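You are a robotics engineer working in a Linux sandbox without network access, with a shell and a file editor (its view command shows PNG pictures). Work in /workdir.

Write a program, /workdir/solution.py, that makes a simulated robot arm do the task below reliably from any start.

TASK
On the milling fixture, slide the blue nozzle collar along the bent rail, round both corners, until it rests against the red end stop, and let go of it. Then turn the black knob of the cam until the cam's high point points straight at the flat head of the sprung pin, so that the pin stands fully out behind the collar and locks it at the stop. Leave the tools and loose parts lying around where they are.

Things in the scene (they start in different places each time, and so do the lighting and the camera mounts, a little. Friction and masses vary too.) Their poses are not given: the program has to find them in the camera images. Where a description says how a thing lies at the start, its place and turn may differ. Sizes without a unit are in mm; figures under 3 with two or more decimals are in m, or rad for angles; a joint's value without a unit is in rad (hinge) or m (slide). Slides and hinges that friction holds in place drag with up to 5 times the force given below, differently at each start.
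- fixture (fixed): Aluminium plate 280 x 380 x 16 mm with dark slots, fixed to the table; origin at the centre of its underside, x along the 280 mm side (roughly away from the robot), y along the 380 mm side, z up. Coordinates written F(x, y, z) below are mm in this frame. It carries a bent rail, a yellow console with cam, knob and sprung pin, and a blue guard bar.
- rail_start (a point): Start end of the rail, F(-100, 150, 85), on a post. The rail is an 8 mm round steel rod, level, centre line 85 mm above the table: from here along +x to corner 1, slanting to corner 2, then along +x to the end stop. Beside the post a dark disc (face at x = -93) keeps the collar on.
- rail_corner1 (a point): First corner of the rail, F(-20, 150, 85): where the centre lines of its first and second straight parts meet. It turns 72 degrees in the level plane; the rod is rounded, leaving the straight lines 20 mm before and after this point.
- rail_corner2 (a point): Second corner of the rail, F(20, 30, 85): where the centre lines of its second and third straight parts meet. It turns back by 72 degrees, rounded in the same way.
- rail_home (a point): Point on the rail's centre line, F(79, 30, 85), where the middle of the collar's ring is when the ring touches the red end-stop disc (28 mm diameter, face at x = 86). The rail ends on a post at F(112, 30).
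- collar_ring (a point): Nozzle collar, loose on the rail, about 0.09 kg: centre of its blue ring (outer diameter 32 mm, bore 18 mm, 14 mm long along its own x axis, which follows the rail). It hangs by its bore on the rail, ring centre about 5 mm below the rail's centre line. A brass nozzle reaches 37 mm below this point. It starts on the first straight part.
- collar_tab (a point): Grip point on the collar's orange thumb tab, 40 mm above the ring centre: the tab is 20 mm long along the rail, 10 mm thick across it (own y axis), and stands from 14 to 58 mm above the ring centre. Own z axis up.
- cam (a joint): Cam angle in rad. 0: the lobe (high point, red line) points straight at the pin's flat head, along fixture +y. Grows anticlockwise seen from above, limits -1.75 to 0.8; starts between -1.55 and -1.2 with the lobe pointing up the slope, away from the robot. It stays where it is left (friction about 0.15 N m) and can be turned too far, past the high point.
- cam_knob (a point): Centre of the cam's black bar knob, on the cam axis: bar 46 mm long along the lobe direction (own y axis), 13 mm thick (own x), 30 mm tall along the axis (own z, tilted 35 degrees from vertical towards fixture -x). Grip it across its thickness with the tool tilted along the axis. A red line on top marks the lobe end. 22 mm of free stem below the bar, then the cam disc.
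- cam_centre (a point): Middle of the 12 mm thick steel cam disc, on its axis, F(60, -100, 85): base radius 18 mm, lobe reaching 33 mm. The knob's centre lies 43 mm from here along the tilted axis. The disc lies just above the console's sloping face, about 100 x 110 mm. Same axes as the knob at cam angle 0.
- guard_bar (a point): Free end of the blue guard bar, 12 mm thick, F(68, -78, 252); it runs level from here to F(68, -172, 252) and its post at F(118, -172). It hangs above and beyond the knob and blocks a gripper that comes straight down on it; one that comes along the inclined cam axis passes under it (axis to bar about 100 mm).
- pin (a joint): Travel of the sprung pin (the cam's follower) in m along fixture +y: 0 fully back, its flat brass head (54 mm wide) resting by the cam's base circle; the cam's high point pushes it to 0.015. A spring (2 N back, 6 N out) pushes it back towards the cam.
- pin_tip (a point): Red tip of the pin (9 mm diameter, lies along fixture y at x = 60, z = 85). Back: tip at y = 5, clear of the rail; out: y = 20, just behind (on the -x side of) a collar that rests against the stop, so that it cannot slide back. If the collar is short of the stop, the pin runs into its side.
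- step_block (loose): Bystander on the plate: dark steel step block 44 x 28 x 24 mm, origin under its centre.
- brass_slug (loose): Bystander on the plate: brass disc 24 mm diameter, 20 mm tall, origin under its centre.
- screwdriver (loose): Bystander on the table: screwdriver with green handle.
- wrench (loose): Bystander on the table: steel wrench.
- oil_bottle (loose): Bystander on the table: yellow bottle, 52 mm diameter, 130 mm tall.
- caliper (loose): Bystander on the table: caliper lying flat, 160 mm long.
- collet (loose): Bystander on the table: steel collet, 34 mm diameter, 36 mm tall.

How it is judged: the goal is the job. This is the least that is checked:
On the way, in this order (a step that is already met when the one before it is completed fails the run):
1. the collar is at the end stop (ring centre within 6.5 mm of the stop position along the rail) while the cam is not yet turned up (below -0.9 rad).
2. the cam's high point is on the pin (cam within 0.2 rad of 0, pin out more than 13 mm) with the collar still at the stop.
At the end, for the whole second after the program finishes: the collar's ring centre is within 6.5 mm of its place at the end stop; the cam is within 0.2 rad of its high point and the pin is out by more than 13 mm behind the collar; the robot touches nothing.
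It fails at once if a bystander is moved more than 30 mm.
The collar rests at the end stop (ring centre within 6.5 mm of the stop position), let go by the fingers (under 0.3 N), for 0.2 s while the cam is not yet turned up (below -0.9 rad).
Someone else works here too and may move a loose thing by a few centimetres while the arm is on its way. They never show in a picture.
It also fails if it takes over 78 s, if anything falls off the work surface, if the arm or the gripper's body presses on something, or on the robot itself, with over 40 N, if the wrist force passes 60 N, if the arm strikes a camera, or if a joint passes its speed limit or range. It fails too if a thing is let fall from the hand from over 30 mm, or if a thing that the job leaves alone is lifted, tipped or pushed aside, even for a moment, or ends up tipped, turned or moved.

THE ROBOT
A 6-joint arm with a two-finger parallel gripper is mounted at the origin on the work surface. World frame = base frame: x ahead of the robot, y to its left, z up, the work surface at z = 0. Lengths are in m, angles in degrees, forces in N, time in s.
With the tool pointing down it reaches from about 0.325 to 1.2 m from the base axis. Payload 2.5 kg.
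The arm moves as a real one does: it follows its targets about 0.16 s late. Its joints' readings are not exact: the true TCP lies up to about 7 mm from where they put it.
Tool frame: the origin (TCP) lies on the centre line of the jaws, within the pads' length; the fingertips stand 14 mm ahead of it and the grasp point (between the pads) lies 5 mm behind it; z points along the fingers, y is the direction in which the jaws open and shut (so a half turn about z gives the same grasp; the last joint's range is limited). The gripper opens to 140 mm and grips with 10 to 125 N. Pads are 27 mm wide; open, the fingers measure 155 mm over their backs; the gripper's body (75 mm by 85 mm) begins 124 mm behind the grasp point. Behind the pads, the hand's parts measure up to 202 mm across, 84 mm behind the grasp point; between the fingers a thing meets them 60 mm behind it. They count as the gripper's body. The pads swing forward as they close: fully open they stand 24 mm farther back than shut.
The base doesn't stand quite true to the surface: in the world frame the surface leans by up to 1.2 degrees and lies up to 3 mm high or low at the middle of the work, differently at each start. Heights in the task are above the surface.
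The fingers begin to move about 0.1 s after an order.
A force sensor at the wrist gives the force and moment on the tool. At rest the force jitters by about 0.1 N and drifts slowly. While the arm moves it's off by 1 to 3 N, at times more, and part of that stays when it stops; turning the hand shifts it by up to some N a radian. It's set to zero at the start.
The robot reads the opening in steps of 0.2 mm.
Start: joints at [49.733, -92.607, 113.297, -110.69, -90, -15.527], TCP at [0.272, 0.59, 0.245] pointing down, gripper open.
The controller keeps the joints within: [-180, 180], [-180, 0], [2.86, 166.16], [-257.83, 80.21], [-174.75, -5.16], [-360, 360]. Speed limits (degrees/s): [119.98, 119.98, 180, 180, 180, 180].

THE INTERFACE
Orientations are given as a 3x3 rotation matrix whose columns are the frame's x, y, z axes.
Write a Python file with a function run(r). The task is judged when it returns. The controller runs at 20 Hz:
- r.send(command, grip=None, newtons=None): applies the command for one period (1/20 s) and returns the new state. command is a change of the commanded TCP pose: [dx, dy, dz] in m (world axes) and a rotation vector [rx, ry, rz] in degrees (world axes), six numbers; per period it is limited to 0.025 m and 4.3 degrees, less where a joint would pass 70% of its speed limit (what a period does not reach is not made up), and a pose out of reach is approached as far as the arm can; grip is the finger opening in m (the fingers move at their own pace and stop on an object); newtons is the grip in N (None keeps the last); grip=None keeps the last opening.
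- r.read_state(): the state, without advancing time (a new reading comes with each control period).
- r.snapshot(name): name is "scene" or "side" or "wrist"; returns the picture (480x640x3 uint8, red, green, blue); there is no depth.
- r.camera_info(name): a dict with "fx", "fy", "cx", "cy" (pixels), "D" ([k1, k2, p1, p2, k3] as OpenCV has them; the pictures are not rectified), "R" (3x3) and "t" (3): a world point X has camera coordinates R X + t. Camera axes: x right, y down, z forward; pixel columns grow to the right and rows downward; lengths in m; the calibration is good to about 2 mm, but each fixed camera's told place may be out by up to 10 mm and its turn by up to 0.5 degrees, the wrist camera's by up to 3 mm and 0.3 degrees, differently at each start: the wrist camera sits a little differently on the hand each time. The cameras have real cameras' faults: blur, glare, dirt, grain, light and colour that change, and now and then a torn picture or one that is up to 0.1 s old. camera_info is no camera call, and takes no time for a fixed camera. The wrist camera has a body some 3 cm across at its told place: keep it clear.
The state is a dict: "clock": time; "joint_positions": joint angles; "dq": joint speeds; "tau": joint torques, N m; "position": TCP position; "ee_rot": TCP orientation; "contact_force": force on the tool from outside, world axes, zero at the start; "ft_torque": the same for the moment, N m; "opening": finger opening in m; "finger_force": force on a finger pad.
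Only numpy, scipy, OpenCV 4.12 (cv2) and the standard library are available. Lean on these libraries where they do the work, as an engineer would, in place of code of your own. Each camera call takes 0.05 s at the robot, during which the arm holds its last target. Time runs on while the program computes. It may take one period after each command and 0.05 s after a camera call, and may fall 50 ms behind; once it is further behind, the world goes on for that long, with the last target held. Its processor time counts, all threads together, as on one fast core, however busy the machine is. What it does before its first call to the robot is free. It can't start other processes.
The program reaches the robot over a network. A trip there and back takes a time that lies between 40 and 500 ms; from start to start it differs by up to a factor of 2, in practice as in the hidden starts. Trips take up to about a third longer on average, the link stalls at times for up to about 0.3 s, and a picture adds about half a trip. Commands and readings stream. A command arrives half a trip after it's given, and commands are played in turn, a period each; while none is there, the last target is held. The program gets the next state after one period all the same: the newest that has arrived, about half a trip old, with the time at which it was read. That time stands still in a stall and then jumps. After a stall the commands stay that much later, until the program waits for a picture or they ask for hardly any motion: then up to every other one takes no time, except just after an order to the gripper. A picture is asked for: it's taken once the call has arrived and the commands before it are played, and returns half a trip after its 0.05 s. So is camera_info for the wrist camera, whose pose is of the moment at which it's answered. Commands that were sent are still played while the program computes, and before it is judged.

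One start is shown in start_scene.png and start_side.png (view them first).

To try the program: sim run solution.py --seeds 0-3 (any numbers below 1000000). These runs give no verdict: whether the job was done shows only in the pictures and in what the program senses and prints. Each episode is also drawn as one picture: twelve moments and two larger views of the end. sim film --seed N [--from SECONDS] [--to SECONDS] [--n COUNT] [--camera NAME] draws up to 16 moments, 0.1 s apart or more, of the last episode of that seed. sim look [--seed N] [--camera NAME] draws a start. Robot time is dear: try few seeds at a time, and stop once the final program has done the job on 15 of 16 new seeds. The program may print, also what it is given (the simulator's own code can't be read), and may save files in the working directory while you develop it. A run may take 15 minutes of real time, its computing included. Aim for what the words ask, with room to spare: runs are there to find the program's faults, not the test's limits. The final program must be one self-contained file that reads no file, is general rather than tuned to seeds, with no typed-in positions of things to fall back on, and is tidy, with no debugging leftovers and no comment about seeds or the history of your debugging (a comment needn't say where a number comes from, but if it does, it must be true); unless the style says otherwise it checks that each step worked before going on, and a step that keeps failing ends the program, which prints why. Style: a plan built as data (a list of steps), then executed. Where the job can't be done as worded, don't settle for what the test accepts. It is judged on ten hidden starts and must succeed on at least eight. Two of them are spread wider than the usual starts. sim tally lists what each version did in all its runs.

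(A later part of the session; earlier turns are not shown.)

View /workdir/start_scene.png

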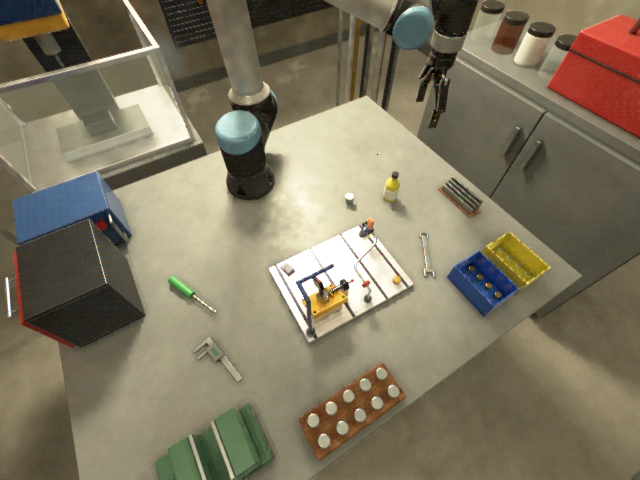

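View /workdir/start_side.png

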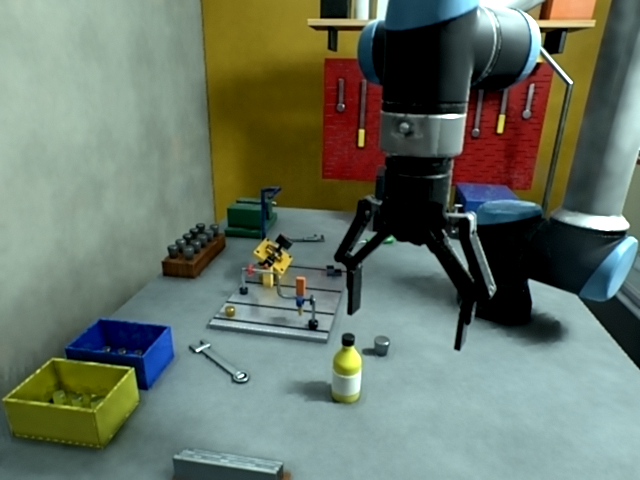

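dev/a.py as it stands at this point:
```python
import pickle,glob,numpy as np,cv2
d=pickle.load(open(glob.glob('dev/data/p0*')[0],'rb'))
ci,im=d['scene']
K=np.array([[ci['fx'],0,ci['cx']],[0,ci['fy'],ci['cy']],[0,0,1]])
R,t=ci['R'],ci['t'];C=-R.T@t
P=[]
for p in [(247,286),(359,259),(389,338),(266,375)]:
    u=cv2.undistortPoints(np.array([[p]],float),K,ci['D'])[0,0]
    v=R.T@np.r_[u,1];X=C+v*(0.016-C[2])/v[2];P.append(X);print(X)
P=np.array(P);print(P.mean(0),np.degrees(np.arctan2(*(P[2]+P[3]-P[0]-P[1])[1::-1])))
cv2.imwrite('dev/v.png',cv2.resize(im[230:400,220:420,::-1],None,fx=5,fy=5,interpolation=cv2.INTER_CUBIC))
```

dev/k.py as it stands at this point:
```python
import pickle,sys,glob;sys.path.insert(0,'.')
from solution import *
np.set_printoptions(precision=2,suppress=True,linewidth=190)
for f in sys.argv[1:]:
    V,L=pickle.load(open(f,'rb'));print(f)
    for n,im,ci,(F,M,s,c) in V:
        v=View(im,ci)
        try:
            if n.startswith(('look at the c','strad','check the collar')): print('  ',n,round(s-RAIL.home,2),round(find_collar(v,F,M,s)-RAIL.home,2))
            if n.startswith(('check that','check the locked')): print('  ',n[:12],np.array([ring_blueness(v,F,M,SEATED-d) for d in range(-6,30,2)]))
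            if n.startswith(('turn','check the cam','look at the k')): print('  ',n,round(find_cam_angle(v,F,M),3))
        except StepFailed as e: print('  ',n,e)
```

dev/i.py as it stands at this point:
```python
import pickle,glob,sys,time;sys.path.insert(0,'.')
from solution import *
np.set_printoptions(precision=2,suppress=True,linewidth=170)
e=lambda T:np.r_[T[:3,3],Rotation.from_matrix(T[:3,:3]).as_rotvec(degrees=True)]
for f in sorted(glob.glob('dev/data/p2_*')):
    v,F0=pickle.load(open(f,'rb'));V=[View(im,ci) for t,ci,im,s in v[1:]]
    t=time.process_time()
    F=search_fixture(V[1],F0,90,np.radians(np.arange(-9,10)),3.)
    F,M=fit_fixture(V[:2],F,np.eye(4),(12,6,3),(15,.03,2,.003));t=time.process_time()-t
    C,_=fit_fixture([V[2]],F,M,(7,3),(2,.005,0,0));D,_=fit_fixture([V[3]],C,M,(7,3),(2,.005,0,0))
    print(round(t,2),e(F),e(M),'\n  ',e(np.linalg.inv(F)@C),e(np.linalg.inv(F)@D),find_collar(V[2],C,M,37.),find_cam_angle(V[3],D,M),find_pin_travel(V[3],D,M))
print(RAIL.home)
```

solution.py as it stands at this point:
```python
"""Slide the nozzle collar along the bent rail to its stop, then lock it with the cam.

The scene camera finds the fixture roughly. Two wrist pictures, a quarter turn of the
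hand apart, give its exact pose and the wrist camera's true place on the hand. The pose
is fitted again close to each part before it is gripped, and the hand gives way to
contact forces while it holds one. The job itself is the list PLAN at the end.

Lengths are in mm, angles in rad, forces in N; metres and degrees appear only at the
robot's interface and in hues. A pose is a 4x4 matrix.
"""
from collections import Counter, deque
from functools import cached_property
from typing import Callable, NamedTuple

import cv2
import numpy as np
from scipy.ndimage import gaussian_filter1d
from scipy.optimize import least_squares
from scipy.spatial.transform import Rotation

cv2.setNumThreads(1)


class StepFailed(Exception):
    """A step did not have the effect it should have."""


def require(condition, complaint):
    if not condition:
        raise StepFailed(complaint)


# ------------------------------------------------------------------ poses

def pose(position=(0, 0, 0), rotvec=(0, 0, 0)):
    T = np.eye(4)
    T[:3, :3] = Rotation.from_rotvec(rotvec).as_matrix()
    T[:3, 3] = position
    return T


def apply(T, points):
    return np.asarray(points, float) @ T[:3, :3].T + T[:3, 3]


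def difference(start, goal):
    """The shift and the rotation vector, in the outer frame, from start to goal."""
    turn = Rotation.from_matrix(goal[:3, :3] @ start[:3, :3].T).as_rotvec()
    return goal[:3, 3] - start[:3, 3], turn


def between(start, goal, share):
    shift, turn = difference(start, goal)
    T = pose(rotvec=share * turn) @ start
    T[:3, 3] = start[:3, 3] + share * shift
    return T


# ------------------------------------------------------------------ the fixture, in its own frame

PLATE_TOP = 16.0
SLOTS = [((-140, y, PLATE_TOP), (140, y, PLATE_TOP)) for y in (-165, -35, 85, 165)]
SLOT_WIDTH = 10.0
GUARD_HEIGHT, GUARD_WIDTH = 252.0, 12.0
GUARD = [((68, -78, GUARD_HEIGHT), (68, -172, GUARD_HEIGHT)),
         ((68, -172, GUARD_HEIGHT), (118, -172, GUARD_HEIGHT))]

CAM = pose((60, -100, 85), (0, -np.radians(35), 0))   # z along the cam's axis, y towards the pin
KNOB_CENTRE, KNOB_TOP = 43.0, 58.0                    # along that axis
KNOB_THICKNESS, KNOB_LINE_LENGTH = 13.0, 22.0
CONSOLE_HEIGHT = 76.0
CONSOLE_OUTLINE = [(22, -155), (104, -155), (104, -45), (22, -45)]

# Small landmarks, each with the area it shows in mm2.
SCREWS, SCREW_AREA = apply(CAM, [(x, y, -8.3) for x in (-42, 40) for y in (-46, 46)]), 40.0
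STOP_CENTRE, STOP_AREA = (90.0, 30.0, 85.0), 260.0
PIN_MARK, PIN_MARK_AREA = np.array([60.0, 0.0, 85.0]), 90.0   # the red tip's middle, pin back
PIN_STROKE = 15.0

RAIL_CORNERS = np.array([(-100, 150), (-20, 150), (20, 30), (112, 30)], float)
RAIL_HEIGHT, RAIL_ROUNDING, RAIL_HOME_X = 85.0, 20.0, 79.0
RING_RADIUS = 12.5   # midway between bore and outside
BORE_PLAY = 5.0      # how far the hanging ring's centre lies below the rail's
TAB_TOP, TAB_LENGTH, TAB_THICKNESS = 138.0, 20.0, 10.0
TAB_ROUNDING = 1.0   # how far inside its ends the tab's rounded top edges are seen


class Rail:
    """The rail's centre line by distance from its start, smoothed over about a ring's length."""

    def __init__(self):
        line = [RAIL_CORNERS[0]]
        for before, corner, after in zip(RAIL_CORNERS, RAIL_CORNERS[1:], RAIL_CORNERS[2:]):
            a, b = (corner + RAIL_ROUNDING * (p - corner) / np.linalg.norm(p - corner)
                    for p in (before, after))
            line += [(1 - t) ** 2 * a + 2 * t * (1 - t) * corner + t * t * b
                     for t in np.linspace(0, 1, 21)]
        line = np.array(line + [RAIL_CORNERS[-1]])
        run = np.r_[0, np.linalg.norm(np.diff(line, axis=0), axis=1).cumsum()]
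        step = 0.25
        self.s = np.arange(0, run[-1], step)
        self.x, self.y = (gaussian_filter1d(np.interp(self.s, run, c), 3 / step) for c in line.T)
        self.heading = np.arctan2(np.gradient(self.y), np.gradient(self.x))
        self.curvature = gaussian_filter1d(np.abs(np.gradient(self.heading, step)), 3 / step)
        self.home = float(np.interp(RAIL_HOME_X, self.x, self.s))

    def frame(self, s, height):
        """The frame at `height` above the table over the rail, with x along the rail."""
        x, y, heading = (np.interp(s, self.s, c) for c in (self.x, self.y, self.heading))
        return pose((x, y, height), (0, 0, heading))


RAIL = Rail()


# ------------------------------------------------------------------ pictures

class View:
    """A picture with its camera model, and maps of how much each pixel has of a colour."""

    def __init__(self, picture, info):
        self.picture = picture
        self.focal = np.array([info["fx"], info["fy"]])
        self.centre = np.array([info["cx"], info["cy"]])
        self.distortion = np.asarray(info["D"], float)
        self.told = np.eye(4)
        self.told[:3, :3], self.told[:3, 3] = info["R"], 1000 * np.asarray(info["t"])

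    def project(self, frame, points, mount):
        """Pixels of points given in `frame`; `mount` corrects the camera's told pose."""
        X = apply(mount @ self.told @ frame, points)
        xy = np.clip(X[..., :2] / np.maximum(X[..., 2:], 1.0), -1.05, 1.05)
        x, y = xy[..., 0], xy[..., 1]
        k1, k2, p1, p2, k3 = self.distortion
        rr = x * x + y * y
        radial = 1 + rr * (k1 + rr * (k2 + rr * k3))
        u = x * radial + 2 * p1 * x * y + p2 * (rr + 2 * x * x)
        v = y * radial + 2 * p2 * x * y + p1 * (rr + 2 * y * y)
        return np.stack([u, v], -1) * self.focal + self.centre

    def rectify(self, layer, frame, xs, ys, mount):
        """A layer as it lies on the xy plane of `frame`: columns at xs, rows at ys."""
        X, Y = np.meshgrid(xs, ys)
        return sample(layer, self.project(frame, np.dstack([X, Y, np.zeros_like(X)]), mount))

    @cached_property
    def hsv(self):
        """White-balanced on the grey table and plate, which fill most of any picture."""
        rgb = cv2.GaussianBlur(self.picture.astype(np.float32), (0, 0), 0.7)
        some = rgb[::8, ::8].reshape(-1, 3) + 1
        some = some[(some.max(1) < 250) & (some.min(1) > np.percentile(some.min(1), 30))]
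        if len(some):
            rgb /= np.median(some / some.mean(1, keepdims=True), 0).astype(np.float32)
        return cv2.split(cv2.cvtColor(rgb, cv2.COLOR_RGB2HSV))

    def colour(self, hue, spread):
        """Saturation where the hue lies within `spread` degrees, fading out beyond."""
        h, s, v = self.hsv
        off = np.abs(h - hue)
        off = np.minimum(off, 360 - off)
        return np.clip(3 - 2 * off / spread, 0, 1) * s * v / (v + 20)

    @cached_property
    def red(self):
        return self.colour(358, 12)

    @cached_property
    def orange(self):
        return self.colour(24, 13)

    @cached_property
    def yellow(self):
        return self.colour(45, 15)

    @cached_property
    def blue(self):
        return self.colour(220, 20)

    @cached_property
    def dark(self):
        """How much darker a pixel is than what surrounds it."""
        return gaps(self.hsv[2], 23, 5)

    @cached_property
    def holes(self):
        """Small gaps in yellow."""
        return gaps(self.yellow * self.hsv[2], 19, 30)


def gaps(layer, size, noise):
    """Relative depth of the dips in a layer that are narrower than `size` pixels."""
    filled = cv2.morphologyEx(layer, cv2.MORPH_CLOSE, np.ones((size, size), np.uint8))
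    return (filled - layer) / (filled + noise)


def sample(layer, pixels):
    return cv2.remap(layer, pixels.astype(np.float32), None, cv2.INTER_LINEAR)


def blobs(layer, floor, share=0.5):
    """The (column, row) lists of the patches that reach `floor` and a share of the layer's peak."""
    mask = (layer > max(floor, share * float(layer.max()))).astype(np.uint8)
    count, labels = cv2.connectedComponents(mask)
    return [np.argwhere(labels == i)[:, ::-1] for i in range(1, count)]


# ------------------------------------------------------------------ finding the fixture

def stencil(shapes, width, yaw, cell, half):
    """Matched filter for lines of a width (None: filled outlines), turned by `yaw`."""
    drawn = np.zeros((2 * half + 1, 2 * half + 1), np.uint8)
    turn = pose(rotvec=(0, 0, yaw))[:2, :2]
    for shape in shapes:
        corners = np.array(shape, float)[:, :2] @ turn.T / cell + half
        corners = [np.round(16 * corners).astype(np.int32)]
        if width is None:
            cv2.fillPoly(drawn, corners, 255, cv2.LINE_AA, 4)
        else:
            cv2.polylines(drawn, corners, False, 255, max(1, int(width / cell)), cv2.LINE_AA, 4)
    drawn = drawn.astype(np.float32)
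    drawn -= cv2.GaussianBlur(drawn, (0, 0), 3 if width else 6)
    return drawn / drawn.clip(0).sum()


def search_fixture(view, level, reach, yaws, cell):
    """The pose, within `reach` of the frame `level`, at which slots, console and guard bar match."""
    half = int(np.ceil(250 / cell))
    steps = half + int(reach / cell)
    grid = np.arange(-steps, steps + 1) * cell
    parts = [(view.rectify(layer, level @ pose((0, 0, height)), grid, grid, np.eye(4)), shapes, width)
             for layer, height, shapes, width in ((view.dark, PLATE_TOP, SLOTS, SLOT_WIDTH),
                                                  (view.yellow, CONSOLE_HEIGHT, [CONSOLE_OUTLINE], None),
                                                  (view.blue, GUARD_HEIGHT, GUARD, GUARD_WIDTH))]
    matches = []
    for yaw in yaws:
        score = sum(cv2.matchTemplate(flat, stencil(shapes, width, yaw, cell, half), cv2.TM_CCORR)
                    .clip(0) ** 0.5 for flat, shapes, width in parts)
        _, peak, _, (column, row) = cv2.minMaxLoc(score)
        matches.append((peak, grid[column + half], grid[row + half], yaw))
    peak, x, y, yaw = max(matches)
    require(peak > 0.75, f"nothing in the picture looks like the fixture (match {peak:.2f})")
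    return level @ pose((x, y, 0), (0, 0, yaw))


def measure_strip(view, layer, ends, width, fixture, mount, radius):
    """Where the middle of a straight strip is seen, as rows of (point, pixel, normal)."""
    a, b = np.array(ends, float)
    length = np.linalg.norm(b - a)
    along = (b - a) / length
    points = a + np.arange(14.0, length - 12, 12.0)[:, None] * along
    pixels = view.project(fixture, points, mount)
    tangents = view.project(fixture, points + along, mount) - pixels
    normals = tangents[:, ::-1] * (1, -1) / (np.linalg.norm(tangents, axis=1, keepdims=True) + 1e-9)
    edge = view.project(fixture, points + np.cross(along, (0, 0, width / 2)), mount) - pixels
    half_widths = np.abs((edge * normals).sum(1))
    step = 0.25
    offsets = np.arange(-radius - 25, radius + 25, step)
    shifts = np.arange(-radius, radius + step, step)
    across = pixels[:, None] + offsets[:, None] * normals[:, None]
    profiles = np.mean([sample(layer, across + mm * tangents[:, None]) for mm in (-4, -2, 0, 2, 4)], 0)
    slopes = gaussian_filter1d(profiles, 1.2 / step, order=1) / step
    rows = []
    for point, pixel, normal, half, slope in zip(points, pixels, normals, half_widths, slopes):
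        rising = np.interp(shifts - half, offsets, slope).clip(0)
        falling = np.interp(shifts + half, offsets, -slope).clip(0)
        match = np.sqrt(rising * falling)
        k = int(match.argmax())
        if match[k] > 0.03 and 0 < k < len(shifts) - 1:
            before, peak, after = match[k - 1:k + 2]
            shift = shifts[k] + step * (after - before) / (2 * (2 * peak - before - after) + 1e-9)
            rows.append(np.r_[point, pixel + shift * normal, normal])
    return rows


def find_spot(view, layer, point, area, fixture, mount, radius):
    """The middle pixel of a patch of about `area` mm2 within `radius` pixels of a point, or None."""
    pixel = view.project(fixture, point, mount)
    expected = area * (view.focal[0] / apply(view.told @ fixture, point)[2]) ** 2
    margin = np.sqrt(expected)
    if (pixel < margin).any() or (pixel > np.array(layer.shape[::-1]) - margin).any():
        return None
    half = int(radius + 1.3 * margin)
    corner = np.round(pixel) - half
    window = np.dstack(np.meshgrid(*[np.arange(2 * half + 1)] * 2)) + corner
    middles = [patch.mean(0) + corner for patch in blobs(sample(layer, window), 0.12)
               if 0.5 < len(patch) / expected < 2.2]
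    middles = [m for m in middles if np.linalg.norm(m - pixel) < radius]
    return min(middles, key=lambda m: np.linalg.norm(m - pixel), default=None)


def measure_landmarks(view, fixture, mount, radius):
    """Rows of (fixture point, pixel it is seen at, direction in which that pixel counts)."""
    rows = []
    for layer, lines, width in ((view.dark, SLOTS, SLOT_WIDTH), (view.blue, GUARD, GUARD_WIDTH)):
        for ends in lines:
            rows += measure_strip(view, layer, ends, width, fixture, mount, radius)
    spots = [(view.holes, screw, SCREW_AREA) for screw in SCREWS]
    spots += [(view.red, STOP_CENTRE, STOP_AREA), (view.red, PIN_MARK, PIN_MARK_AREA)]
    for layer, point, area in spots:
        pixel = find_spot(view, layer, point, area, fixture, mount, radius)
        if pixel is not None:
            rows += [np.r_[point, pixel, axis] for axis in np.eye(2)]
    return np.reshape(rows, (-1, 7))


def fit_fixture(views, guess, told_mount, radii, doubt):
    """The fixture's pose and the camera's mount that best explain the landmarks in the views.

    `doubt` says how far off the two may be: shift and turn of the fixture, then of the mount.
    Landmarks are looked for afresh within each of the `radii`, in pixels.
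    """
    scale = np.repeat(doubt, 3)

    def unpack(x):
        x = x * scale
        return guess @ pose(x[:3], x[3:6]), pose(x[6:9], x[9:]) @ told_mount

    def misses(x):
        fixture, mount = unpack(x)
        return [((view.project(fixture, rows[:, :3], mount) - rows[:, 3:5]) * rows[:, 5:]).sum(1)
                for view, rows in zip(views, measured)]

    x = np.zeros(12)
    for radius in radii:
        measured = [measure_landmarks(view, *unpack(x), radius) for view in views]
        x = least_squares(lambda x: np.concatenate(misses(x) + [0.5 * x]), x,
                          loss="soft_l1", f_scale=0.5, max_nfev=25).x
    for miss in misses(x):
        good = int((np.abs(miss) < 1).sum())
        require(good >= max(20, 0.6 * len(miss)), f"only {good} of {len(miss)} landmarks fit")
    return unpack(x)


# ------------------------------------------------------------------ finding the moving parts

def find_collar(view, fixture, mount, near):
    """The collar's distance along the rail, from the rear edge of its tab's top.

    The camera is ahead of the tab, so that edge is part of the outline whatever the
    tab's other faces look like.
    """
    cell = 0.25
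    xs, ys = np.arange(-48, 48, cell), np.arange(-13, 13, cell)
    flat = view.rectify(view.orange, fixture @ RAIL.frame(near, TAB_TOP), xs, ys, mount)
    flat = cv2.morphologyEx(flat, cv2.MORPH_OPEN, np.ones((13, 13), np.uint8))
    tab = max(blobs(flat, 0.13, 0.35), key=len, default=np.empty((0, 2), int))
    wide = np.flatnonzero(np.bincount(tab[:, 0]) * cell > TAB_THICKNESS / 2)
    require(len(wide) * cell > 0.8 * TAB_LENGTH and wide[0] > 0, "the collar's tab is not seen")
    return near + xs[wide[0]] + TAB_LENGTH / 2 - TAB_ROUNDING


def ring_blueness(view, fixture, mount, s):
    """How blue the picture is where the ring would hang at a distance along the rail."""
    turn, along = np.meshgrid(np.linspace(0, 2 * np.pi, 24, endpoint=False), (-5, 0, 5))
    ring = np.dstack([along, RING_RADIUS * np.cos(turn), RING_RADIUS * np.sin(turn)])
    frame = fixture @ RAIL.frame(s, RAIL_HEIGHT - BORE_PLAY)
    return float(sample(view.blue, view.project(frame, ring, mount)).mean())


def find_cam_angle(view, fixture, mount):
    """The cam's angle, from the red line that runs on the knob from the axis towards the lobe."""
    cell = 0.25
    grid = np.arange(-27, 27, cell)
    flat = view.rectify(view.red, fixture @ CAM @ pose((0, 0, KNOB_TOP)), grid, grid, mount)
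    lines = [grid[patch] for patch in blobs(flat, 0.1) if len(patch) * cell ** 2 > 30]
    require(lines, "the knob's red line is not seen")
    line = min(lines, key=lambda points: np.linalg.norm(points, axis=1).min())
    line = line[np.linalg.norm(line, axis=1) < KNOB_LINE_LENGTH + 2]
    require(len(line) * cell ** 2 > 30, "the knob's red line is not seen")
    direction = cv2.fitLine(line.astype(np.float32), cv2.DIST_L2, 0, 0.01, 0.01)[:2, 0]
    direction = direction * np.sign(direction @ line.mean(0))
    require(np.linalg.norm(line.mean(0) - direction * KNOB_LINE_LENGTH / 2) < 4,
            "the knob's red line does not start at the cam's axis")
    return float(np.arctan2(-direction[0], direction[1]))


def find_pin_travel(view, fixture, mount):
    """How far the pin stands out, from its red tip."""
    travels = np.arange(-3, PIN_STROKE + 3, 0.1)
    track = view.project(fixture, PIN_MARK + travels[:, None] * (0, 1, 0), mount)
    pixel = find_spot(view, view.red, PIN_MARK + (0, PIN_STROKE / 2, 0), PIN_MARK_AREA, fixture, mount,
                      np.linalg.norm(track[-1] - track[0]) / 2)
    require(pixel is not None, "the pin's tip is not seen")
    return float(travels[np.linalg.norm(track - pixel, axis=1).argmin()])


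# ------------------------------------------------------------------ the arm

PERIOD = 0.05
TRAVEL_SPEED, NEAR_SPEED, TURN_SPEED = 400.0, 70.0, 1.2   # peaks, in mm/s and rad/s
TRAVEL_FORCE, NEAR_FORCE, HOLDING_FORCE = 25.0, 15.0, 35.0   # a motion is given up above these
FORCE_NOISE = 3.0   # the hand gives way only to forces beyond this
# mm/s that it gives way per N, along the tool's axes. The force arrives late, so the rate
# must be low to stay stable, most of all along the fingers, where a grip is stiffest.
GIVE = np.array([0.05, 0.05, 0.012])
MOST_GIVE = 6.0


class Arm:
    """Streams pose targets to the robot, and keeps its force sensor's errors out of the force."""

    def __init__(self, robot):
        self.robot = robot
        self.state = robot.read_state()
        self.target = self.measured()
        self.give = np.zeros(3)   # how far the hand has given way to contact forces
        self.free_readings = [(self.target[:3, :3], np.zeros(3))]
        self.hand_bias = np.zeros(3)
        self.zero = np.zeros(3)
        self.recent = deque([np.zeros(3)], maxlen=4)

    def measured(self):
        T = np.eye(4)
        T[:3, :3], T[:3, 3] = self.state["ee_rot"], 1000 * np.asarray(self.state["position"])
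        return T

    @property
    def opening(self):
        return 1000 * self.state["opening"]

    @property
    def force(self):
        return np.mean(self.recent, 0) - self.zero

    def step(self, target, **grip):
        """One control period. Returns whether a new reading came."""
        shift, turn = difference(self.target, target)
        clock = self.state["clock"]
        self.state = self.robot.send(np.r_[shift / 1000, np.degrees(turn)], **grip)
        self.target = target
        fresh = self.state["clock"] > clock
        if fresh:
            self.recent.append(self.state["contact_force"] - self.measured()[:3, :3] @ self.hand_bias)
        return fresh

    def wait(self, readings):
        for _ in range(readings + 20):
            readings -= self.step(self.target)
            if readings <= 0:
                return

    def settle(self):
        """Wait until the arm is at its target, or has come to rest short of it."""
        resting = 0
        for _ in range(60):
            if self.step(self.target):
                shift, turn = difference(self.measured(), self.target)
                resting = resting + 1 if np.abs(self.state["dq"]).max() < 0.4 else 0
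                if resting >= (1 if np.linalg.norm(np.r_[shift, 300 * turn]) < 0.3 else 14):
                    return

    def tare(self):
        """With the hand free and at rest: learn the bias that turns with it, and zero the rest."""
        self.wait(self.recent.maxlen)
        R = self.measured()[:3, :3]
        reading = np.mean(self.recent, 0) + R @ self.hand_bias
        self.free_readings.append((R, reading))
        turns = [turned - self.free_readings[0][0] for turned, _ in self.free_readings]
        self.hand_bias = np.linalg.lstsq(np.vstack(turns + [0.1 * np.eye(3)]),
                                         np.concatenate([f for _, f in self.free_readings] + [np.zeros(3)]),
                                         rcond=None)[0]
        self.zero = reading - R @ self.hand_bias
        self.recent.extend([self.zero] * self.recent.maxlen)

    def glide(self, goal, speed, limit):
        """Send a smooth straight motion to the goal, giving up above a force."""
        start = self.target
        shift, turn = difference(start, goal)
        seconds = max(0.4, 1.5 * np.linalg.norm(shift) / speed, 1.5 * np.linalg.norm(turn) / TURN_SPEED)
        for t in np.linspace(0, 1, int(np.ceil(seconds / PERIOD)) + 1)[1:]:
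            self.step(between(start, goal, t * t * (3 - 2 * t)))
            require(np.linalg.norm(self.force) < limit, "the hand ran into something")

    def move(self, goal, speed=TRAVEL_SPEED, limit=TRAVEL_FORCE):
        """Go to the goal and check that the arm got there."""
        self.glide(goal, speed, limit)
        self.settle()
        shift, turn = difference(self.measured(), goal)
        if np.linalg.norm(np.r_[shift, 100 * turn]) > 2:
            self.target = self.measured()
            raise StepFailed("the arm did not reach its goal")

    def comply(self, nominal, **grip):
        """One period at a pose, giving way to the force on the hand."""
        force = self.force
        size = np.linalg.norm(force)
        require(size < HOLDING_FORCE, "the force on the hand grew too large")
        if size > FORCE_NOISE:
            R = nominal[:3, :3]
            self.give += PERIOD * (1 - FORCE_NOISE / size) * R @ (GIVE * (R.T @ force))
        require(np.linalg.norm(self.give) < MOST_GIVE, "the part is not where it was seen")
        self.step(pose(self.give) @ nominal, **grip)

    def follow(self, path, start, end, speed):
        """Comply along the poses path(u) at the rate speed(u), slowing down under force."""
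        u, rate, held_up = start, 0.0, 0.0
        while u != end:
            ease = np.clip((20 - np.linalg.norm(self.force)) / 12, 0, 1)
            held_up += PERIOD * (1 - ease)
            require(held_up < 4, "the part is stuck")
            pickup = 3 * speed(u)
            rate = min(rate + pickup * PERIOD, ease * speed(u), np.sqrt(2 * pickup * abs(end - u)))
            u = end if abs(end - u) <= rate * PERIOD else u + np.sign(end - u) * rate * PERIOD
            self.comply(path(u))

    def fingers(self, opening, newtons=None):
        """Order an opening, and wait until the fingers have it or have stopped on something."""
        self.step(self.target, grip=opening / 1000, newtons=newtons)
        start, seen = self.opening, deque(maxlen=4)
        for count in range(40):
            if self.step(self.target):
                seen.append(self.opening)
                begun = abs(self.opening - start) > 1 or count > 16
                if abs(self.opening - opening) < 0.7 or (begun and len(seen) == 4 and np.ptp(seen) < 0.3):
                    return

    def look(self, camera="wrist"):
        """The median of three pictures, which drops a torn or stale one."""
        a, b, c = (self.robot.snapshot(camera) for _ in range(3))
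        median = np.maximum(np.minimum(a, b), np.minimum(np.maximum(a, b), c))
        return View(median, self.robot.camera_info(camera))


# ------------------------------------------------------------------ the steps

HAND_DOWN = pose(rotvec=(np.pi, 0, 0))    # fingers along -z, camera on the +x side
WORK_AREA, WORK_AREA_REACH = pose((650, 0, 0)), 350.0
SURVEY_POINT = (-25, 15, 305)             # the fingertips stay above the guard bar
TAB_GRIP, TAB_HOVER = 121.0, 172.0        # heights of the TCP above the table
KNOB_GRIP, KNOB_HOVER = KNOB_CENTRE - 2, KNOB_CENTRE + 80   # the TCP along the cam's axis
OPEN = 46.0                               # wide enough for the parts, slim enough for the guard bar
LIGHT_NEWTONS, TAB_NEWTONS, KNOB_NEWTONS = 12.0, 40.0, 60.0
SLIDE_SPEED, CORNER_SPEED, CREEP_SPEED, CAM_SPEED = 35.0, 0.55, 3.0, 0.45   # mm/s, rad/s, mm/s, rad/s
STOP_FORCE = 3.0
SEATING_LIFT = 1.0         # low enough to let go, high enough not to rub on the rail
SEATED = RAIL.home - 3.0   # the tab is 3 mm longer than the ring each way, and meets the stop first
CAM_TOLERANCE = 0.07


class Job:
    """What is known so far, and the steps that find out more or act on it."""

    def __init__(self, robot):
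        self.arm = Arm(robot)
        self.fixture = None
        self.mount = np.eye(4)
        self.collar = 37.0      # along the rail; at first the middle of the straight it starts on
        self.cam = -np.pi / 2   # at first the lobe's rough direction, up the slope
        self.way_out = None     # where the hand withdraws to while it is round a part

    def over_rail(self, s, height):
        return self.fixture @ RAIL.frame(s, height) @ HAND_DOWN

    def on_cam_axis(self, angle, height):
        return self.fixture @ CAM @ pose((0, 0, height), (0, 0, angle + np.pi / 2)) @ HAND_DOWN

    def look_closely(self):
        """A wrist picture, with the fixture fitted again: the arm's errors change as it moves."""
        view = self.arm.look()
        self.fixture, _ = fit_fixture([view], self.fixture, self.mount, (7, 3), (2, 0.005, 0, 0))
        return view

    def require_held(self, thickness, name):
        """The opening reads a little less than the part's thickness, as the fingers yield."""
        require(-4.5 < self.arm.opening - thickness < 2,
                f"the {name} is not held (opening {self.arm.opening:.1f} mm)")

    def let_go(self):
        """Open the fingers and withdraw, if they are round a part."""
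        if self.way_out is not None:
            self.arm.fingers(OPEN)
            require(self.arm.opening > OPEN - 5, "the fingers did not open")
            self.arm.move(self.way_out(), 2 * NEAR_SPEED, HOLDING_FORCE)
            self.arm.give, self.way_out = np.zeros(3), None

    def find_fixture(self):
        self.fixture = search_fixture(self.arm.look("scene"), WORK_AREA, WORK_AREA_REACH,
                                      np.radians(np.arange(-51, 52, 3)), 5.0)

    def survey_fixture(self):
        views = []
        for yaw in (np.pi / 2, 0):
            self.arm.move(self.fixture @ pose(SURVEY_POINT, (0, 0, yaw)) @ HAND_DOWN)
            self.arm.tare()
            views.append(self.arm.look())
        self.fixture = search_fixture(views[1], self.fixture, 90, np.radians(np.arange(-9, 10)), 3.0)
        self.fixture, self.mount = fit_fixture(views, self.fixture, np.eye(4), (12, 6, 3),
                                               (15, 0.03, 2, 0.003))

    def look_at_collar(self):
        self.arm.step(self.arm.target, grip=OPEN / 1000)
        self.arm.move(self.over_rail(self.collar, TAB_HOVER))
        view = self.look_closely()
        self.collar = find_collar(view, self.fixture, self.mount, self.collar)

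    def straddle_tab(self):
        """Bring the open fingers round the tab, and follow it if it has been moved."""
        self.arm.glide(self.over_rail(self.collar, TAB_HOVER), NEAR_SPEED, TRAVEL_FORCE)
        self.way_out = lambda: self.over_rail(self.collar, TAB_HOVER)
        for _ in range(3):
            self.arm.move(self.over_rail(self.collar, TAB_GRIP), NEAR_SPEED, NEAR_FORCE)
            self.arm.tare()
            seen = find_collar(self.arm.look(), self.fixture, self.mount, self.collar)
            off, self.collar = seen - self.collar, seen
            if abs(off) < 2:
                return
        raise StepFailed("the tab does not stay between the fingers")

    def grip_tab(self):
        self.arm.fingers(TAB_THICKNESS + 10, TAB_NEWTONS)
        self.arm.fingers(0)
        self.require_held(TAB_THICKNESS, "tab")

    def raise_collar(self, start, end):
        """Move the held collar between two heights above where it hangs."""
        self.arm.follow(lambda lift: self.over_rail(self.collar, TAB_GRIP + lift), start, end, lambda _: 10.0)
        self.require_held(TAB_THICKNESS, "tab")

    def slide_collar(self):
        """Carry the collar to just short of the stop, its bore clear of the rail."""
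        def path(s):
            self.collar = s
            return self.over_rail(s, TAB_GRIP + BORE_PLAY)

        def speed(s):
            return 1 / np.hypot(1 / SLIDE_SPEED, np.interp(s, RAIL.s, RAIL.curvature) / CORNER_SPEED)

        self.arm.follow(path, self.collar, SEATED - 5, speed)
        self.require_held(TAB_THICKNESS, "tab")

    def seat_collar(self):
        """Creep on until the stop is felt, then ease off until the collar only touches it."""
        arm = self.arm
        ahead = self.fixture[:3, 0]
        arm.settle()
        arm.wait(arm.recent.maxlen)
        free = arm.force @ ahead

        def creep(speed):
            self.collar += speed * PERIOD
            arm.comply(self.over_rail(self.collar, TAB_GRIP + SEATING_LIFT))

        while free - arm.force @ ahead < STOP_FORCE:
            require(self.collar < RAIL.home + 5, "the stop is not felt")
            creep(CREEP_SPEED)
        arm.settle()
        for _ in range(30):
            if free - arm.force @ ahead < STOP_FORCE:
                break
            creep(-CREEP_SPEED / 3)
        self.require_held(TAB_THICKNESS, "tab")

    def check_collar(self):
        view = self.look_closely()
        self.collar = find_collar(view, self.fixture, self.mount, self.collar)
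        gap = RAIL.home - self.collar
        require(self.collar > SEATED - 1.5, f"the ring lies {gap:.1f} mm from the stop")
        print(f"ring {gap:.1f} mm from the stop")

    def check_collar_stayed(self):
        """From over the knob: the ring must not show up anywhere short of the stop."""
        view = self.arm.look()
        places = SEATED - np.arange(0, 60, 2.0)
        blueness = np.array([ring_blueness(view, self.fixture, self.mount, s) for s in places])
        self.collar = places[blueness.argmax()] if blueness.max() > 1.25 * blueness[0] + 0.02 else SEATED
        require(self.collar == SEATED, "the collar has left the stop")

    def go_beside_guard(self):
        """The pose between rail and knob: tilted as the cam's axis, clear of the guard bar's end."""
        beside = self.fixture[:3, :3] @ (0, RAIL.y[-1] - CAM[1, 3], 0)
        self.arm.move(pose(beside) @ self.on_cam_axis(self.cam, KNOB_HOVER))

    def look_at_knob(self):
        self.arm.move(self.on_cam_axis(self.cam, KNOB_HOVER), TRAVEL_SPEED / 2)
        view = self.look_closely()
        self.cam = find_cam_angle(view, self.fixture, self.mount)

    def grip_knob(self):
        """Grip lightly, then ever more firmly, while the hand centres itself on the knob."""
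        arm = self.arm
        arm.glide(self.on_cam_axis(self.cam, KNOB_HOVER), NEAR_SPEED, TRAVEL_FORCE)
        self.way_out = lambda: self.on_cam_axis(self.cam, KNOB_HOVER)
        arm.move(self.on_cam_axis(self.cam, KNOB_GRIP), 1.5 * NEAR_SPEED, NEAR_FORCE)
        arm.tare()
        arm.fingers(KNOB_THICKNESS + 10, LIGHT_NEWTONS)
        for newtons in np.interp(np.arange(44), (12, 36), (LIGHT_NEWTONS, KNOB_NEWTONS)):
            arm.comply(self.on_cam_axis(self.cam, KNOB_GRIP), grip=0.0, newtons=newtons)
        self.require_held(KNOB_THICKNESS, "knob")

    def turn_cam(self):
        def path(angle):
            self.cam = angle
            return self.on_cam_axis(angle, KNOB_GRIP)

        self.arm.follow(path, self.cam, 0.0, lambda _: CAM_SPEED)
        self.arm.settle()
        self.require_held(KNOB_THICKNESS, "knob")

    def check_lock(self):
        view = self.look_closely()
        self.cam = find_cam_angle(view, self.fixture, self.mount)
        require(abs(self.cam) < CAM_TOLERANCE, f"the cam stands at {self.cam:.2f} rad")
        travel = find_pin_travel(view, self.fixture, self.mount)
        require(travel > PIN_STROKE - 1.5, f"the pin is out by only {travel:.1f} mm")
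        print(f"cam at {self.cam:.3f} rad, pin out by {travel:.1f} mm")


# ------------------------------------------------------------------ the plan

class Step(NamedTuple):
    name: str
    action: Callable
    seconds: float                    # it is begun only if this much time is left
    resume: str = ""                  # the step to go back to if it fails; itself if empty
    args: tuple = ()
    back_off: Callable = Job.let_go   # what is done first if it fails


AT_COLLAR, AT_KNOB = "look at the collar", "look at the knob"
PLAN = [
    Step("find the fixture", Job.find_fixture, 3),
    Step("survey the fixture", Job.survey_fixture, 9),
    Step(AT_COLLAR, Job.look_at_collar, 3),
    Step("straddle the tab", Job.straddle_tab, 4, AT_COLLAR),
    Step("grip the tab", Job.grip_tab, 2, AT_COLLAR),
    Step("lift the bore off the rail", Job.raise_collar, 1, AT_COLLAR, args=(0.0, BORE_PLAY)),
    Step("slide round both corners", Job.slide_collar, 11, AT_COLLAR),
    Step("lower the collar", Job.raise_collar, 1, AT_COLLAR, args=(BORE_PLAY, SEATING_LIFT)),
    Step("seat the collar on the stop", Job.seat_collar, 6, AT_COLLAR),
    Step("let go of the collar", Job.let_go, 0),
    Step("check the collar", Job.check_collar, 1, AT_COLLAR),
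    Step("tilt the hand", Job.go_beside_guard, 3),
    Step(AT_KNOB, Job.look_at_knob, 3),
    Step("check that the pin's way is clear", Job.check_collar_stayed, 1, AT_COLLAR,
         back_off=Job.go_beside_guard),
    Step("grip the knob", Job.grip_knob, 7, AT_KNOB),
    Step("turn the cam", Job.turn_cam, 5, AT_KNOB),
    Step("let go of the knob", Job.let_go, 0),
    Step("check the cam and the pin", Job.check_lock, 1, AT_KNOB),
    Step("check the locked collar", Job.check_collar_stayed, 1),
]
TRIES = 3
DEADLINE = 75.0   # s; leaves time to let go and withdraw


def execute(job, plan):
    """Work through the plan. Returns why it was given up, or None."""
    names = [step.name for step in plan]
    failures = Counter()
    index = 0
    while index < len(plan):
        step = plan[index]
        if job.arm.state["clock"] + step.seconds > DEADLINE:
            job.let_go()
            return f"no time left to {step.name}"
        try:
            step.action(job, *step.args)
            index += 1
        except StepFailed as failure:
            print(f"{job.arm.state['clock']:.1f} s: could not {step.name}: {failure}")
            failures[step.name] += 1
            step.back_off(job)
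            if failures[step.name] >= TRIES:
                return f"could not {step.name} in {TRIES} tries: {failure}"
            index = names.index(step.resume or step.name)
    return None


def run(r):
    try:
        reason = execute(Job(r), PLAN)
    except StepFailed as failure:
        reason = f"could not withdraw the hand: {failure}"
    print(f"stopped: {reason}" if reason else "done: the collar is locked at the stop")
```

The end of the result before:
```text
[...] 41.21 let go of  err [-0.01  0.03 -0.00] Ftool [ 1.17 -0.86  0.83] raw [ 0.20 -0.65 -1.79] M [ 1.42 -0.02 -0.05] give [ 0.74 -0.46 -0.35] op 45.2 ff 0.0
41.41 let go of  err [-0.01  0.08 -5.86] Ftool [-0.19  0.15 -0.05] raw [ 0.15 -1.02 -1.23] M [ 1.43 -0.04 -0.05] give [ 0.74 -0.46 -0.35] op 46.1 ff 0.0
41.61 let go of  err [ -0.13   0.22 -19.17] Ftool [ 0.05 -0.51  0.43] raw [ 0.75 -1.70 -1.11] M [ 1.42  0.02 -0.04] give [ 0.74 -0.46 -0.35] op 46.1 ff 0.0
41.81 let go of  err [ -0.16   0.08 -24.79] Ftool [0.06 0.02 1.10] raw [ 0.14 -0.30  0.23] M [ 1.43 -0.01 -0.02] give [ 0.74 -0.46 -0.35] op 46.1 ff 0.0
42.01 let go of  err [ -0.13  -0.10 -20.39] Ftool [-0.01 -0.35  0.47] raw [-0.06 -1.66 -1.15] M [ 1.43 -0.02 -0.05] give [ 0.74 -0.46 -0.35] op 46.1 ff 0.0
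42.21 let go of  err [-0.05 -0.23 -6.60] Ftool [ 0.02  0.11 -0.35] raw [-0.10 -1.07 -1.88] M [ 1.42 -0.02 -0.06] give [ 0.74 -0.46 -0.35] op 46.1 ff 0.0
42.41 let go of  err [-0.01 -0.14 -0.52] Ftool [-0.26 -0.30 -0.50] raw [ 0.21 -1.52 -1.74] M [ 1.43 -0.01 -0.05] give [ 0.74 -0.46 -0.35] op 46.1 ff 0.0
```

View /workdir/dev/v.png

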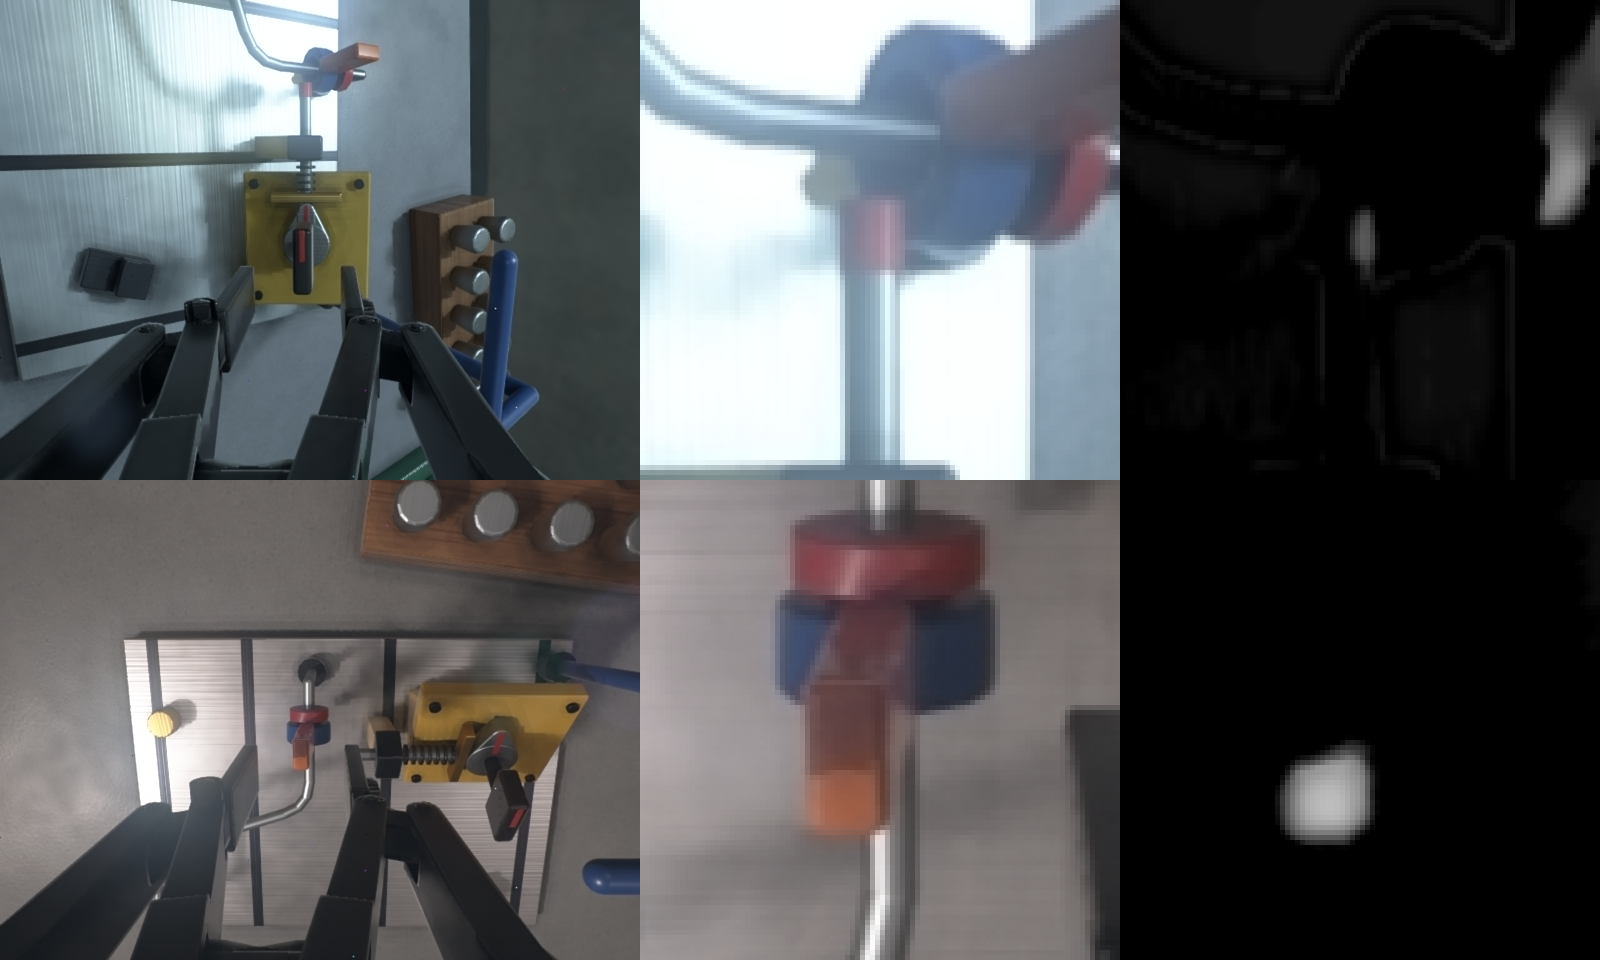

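```bash
cd /workdir; python3 - <<'E'
s=open('solution.py').read()
def rep(a,b):
    global s
    assert s.count(a)==1,a
    s=s.replace(a,b)
def swap(a,b,new):
    global s
    i=s.index(a);j=s.index(b,i);s=s[:i]+new+s[j:]
swap('    @cached_property\n    def hsv','def gaps(','''    @cached_property
    def rgb(self):
        """White-balanced on the grey table and plate, which fill most of any picture."""
        rgb = cv2.GaussianBlur(self.picture.astype(np.float32), (0, 0), 0.7)
        some = rgb[::8, ::8].reshape(-1, 3) + 1
        some = some[(some.max(1) < 250) & (some.min(1) > np.percentile(some.min(1), 30))]
        if len(some):
            rgb /= np.median(some / some.mean(1, keepdims=True), 0).astype(np.float32)
        return cv2.split(rgb)

    @cached_property
    def brightness(self):
        r, g, b = self.rgb
        return np.maximum(r, np.maximum(g, b))

    def relative(self, excess):
        """A difference between channels as a share of the brightness, so that shade matters little."""
        return excess.clip(0) / (self.brightness + 20)

    @cached_property
    def red(self):
        r, g, b = self.rgb
        return self.relative(r - g - 2 * (g - b).clip(0))

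    @cached_property
    def orange(self):
        """Includes red, which is what orange turns to in the hand's shadow."""
        r, g, _ = self.rgb
        return self.relative(r - g)

    @cached_property
    def yellow(self):
        r, g, b = self.rgb
        return self.relative(np.minimum(r, g) - b - 0.5 * np.abs(r - g))

    @cached_property
    def blue(self):
        r, g, b = self.rgb
        return self.relative(np.minimum(b - r, 2 * (b - g)))

    @cached_property
    def dark(self):
        """How much darker a pixel is than what surrounds it."""
        return gaps(self.brightness, 23, 5)

    @cached_property
    def holes(self):
        """Small gaps in yellow."""
        return gaps(self.yellow * self.brightness, 19, 30)


''')
swap('    flat = cv2.morphologyEx(flat, cv2.MORPH_OPEN','def ring_blueness','''    flat = cv2.morphologyEx(flat, cv2.MORPH_OPEN, np.ones((17, 17), np.uint8))
    tab = max(blobs(flat, 0.09, 0.2), key=len, default=np.empty((0, 2), int))
    wide = np.flatnonzero(np.bincount(tab[:, 0]) * cell > TAB_THICKNESS / 2)
    require(len(wide) * cell > 0.8 * TAB_LENGTH and wide[0] > 0, "the collar's tab is not seen")
    rear = slice(max(0, wide[0] - int(2 / cell)), wide[0] + int(6 / cell))
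    profile = flat[:, rear].max(0)
    edge = xs[rear][np.argmax(profile > profile.max() / 2)]
    return near + edge + TAB_LENGTH / 2 - TAB_ROUNDING


''')
swap('    travels = np.arange(-3','# ------------------------------------------------------------------ the arm','''    cell = 0.25
    travels = np.arange(-8, PIN_STROKE + 9, cell)
    flat = view.rectify(view.red, fixture @ pose(PIN_MARK), np.arange(-4, 4.1), travels, mount)
    redness = uniform_filter1d(flat.mean(1), int(PIN_MARK_LENGTH / cell), mode="constant")
    require(redness.max() > 0.04, "the pin's tip is not seen")
    return float(travels[redness > 0.9 * redness.max()].mean())


''')
rep("import gaussian_filter1d","import gaussian_filter1d, uniform_filter1d")
rep("PIN_STROKE = 15.0","PIN_MARK_LENGTH, PIN_STROKE = 10.0, 15.0")
rep("robot's interface and in hues.","robot's interface.")
swap('    def look_closely(self):','    def require_held','''    def observe(self, hover, *finders):
        """What the finders see from a pose, or from beside it if glare or shadow is in the way.

        The fixture is fitted again in the same picture: the arm's errors change as it moves.
        """
        for offset in VANTAGES:
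            self.arm.move(hover @ pose(offset), TRAVEL_SPEED / 2)
            view = self.arm.look()
            try:
                self.fixture, _ = fit_fixture([view], self.fixture, self.mount, (7, 3), (2, 0.005, 0, 0))
                return [find(view, self.fixture, self.mount) for find in finders]
            except StepFailed as failure:
                complaint = f"{failure}, from any of {len(VANTAGES)} viewpoints"
        raise StepFailed(complaint)

''')
rep("OPEN = 46.0  ","VANTAGES = [(0, 0, 0), (-25, 0, -10), (20, 0, -30)]   # shifts of a viewpoint, in the tool frame\nOPEN = 46.0  ")
rep('''        self.arm.move(self.over_rail(self.collar, TAB_HOVER))
        view = self.look_closely()
        self.collar = find_collar(view, self.fixture, self.mount, self.collar)
''','''        self.collar, = self.observe(self.over_rail(self.collar, TAB_HOVER),
                                    partial(find_collar, near=self.collar))
''')
rep('''        view = self.look_closely()
        self.collar = find_collar(view, self.fixture, self.mount, self.collar)
        gap = RAIL.home - self.collar
        require(self.collar > SEATED - 1.5,''','''        self.look_at_collar()
        gap = RAIL.home - self.collar
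        require(abs(self.collar - SEATED) < SEAT_TOLERANCE,''')
rep("CAM_TOLERANCE = 0.07","SEAT_TOLERANCE, CAM_TOLERANCE, PIN_TOLERANCE = 2.2, 0.07, 1.5")
rep('''        self.arm.move(self.on_cam_axis(self.cam, KNOB_HOVER), TRAVEL_SPEED / 2)
        view = self.look_closely()
        self.cam = find_cam_angle(view, self.fixture, self.mount)
''','''        self.cam, = self.observe(self.on_cam_axis(self.cam, KNOB_HOVER), find_cam_angle)
''')
rep('''        view = self.look_closely()
        self.cam = find_cam_angle(view, self.fixture, self.mount)
''','''        self.cam, travel = self.observe(self.on_cam_axis(self.cam, KNOB_HOVER),
                                        find_cam_angle, find_pin_travel)
''')
rep('''        travel = find_pin_travel(view, self.fixture, self.mount)
''','')
rep("PIN_STROKE - 1.5,","PIN_STROKE - PIN_TOLERANCE,")
rep("import cached_property","import cached_property, partial")
rep('''        shift, turn = difference(start, goal)
        seconds = max(''','''        if np.allclose(start, goal):
            return
        shift, turn = difference(start, goal)
        seconds = max(''')
open('solution.py','w').write(s)
E
cat > dev/k.py <<'E'
# replay all perception on the recorded pictures and show the margins
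import pickle,sys,glob;sys.path.insert(0,'.')
import solution as S
from solution import *
np.set_printoptions(precision=2,suppress=True,linewidth=190)
msgs=[];_r=S.require
def rq(c,m):
    if 'landmarks' in m: msgs.append('/'.join(m.split()[1:4:2]))
    if 'match' in m: msgs.append('m'+m.split()[-1][:-1])
    _r(c,m)
S.require=rq
for f in sys.argv[1:]:
    V,L=pickle.load(open(f,'rb'));out=[];seen=set()
    vs=[View(v[1],v[2]) for v in V]
    F0=search_fixture(vs[0],WORK_AREA,WORK_AREA_REACH,np.radians(np.arange(-51,52,3)),5.)
    F=search_fixture(vs[2],F0,90,np.radians(np.arange(-9,10)),3.)
    F,M=fit_fixture(vs[1:3],F,np.eye(4),(12,6,3),(15,.03,2,.003))
    sp=lambda v,F:int((np.abs(measure_landmarks(v,F,M,3)[:,5:]).max(1)==1).sum()//2)
    print(f[-10:-4],F[:3,3],'yaw %.0f'%np.degrees(np.arctan2(F[1,0],F[0,0])),'scene off',(F0-F)[:2,3],'mount',M[:3,3],msgs,'spots',sp(vs[1],F),sp(vs[2],F));msgs.clear()
    for (n,im,ci,(_,_,s,c)),v in list(zip(V,vs))[3:]:
        if n in seen: continue
        seen.add(n)
        try:
            if n.startswith(('look at','check the collar','check the cam')): F,_=fit_fixture([v],F,M,(7,3),(2,.005,0,0));out.append('[%s s%d]'%(msgs.pop(),sp(v,F)))
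            if n.startswith(('look at the c','strad','check the collar')): out.append('%.1f'%(find_collar(v,F,M,37. if n[0]=='l' else s)-RAIL.home))
            if n.startswith(('check that','check the locked')): b=[ring_blueness(v,F,M,SEATED-d) for d in range(0,60,2)];out.append('ring %.2f/%.2f'%(b[0],max(b)))
            if n.startswith(('check the cam','look at the k')): out.append('cam %.3f pin %.1f'%(find_cam_angle(v,F,M),find_pin_travel(v,F,M)))
        except StepFailed as e: out.append('FAIL %s %s'%(n,e))
    print('     ',' '.join(out))
E
python3 dev/k.py dev/data/r_*.pkl; python3 dev/i.py
```

```text
478713 [617.73 -73.7    8.03] yaw -12 scene off [-12.73   3.7 ] mount [1.15 2.5  0.24] ['m1.44', 'm1.45', '80/82', '90/95'] spots 4 6
      [61/65 s2] -210.4 -209.9 [54/61 s4] -2.6 [55/61 s3] cam -1.377 pin 0.9
511752 [610.09   3.74   3.68] yaw 11 scene off [-0.09  1.26] mount [-2.49  1.68  0.24] ['m1.13', 'm1.50', '73/79', '84/87'] spots 5 6
      [60/62 s2] -226.9 -226.6 [59/59 s4] -2.9 [51/62 s5] cam -1.533 pin 1.2
790660 [610.09   3.74   3.68] yaw 11 scene off [-0.09  1.26] mount [-2.49  1.68  0.24] ['m1.13', 'm1.50', '73/79', '84/87'] spots 5 6
      [60/62 s2] -226.9 -226.6 [58/60 s4] -2.8 [51/59 s5] cam -1.544 pin 1.2 ring 0.19/0.19 [37/44 s3] cam -0.010 pin 16.1 ring 0.25/0.25
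851746 [617.73 -73.7    8.03] yaw -12 scene off [-12.73   3.7 ] mount [1.15 2.5  0.24] ['m1.44', 'm1.45', '80/82', '90/95'] spots 4 6
      [61/65 s2] -210.4 -209.9 [53/60 s4] -2.5 [55/61 s3] cam -1.375 pin 0.9 ring 0.20/0.20
068124 [632.41  -8.96   4.04] yaw 7 scene off [-7.41  8.96] mount [1.52 0.68 0.08] ['m1.37', 'm1.31', '73/79', '87/90'] spots 4 6
      [56/58 s2] -213.1 -213.6 [51/57 s4] -3.5
088750 [ 573.48 -144.18    8.23] yaw -3 scene off [1.52 4.18] mount [0.84 1.01 0.08] ['m1.17', 'm1.32', '83/84', '86/89'] spots 5 6
      [58/59 s2] -204.4 -203.6 [55/56 s4] -2.7 [54/60 s3] cam -1.214 pin 0.9 ring 0.17/0.17 [43/45 s3] cam -0.014 pin 15.9 ring 0.19/0.19
094946 [577.46 127.07   4.97] yaw 7 scene off [ 7.54 -7.07] mount [-1.74  1.03  0.13] ['m1.36', 'm1.39', '81/85', '88/90'] spots 5 6
      [64/64 s2] -209.4 -208.6 [52/53 s4] -3.5 [59/65 s5] cam -1.390 pin 0.9 ring 0.15/0.15 [39/41 s3] cam -0.015 pin 15.6 ring 0.18/0.18
128840 [596.79 138.7   10.61] yaw -7 scene off [-6.79  6.3 ] mount [-0.85  1.75  0.15] ['m1.18', 'm1.38', '80/83', '92/94'] spots 4 6
      [63/63 s2] -227.9 -227.4 [65/69 s5] -2.5 [53/61 s4] cam -1.422 pin 1.2 ring 0.05/0.05 [41/45 s3] cam -0.002 pin 15.8
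180972 [ 575.38 -128.48    3.18] yaw -9 scene off [-0.38  8.48] mount [-2.19  1.49  0.22] ['m1.41', 'm1.50', '82/85', '89/93'] spots 5 6
      [64/64 s2] -221.4 -220.9 [67/69 s4] -3.1 [53/60 s5] cam -1.504 pin 1.1 ring 0.22/0.22 [44/45 s3] cam -0.013 pin 15.9 ring 0.24/0.25
193142 [557.36  96.46   1.83] yaw -12 scene off [-12.36  -6.46] mount [0.04 3.02 0.37] ['m1.35', 'm1.40', '81/83', '91/92'] spots 4 6
      [64/67 s2] -232.9 -232.6 [56/57 s3] -3.0 [59/65 s4] cam -1.304 pin 1.0 ring 0.19/0.19 [41/46 s3] cam -0.011 pin 15.8 ring 0.20/0.20
0.87 [533.65  -0.59   5.25  -0.02  -1.54   2.05] [-1.28  0.91  0.1  -0.06  0.04  0.01] 
   [ 0.39  1.57  0.18  0.38 -0.05 -0.08] [-3.   -2.36  0.67 -0.33 -0.06 -0.09] 21.25 -1.449292967093225 0.25
0.82 [618.67 -69.5    3.44   0.57  -0.77 -10.49] [-0.11  1.83  0.26 -0.12  0.13  0.02] 
   [-0.84  1.66 -0.07  0.09 -0.08  0.06] [-0.93 -1.35 -0.01 -0.28 -0.01  0.11] 38.5 -1.3764264379490827 0.75
0.91 [610.19   3.84   3.24  -0.29   0.33  11.42] [-3.45  1.68  0.25 -0.11  0.1   0.03] 
   [ 0.2   1.43  0.41  0.47  0.02 -0.02] [-2.21 -2.36  0.09 -0.34 -0.14 -0.03] 28.5 -1.5427264677797223 0.75
0.81 [604.01 -33.85   4.81  -0.48   0.03 -10.46] [-1.46 -0.06 -0.1  -0.1   0.11  0.03] 
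   [-0.04  1.85  0.04  0.45  0.07 -0.  ] [-0.58 -2.6   0.94 -0.38 -0.01 -0.03] 37.5 -1.3869318387031921 0.875
0.84 [541.72  -2.35   2.7    0.69  -0.45  -5.52] [-0.91 -0.62 -0.19  0.08  0.17  0.03] 
   [-0.5   1.64  0.19  0.56  0.1  -0.06] [-0.84 -2.13  1.4  -0.19 -0.06  0.03] 19.5 -1.2648617915861597 0.875
255.6256896763726
```

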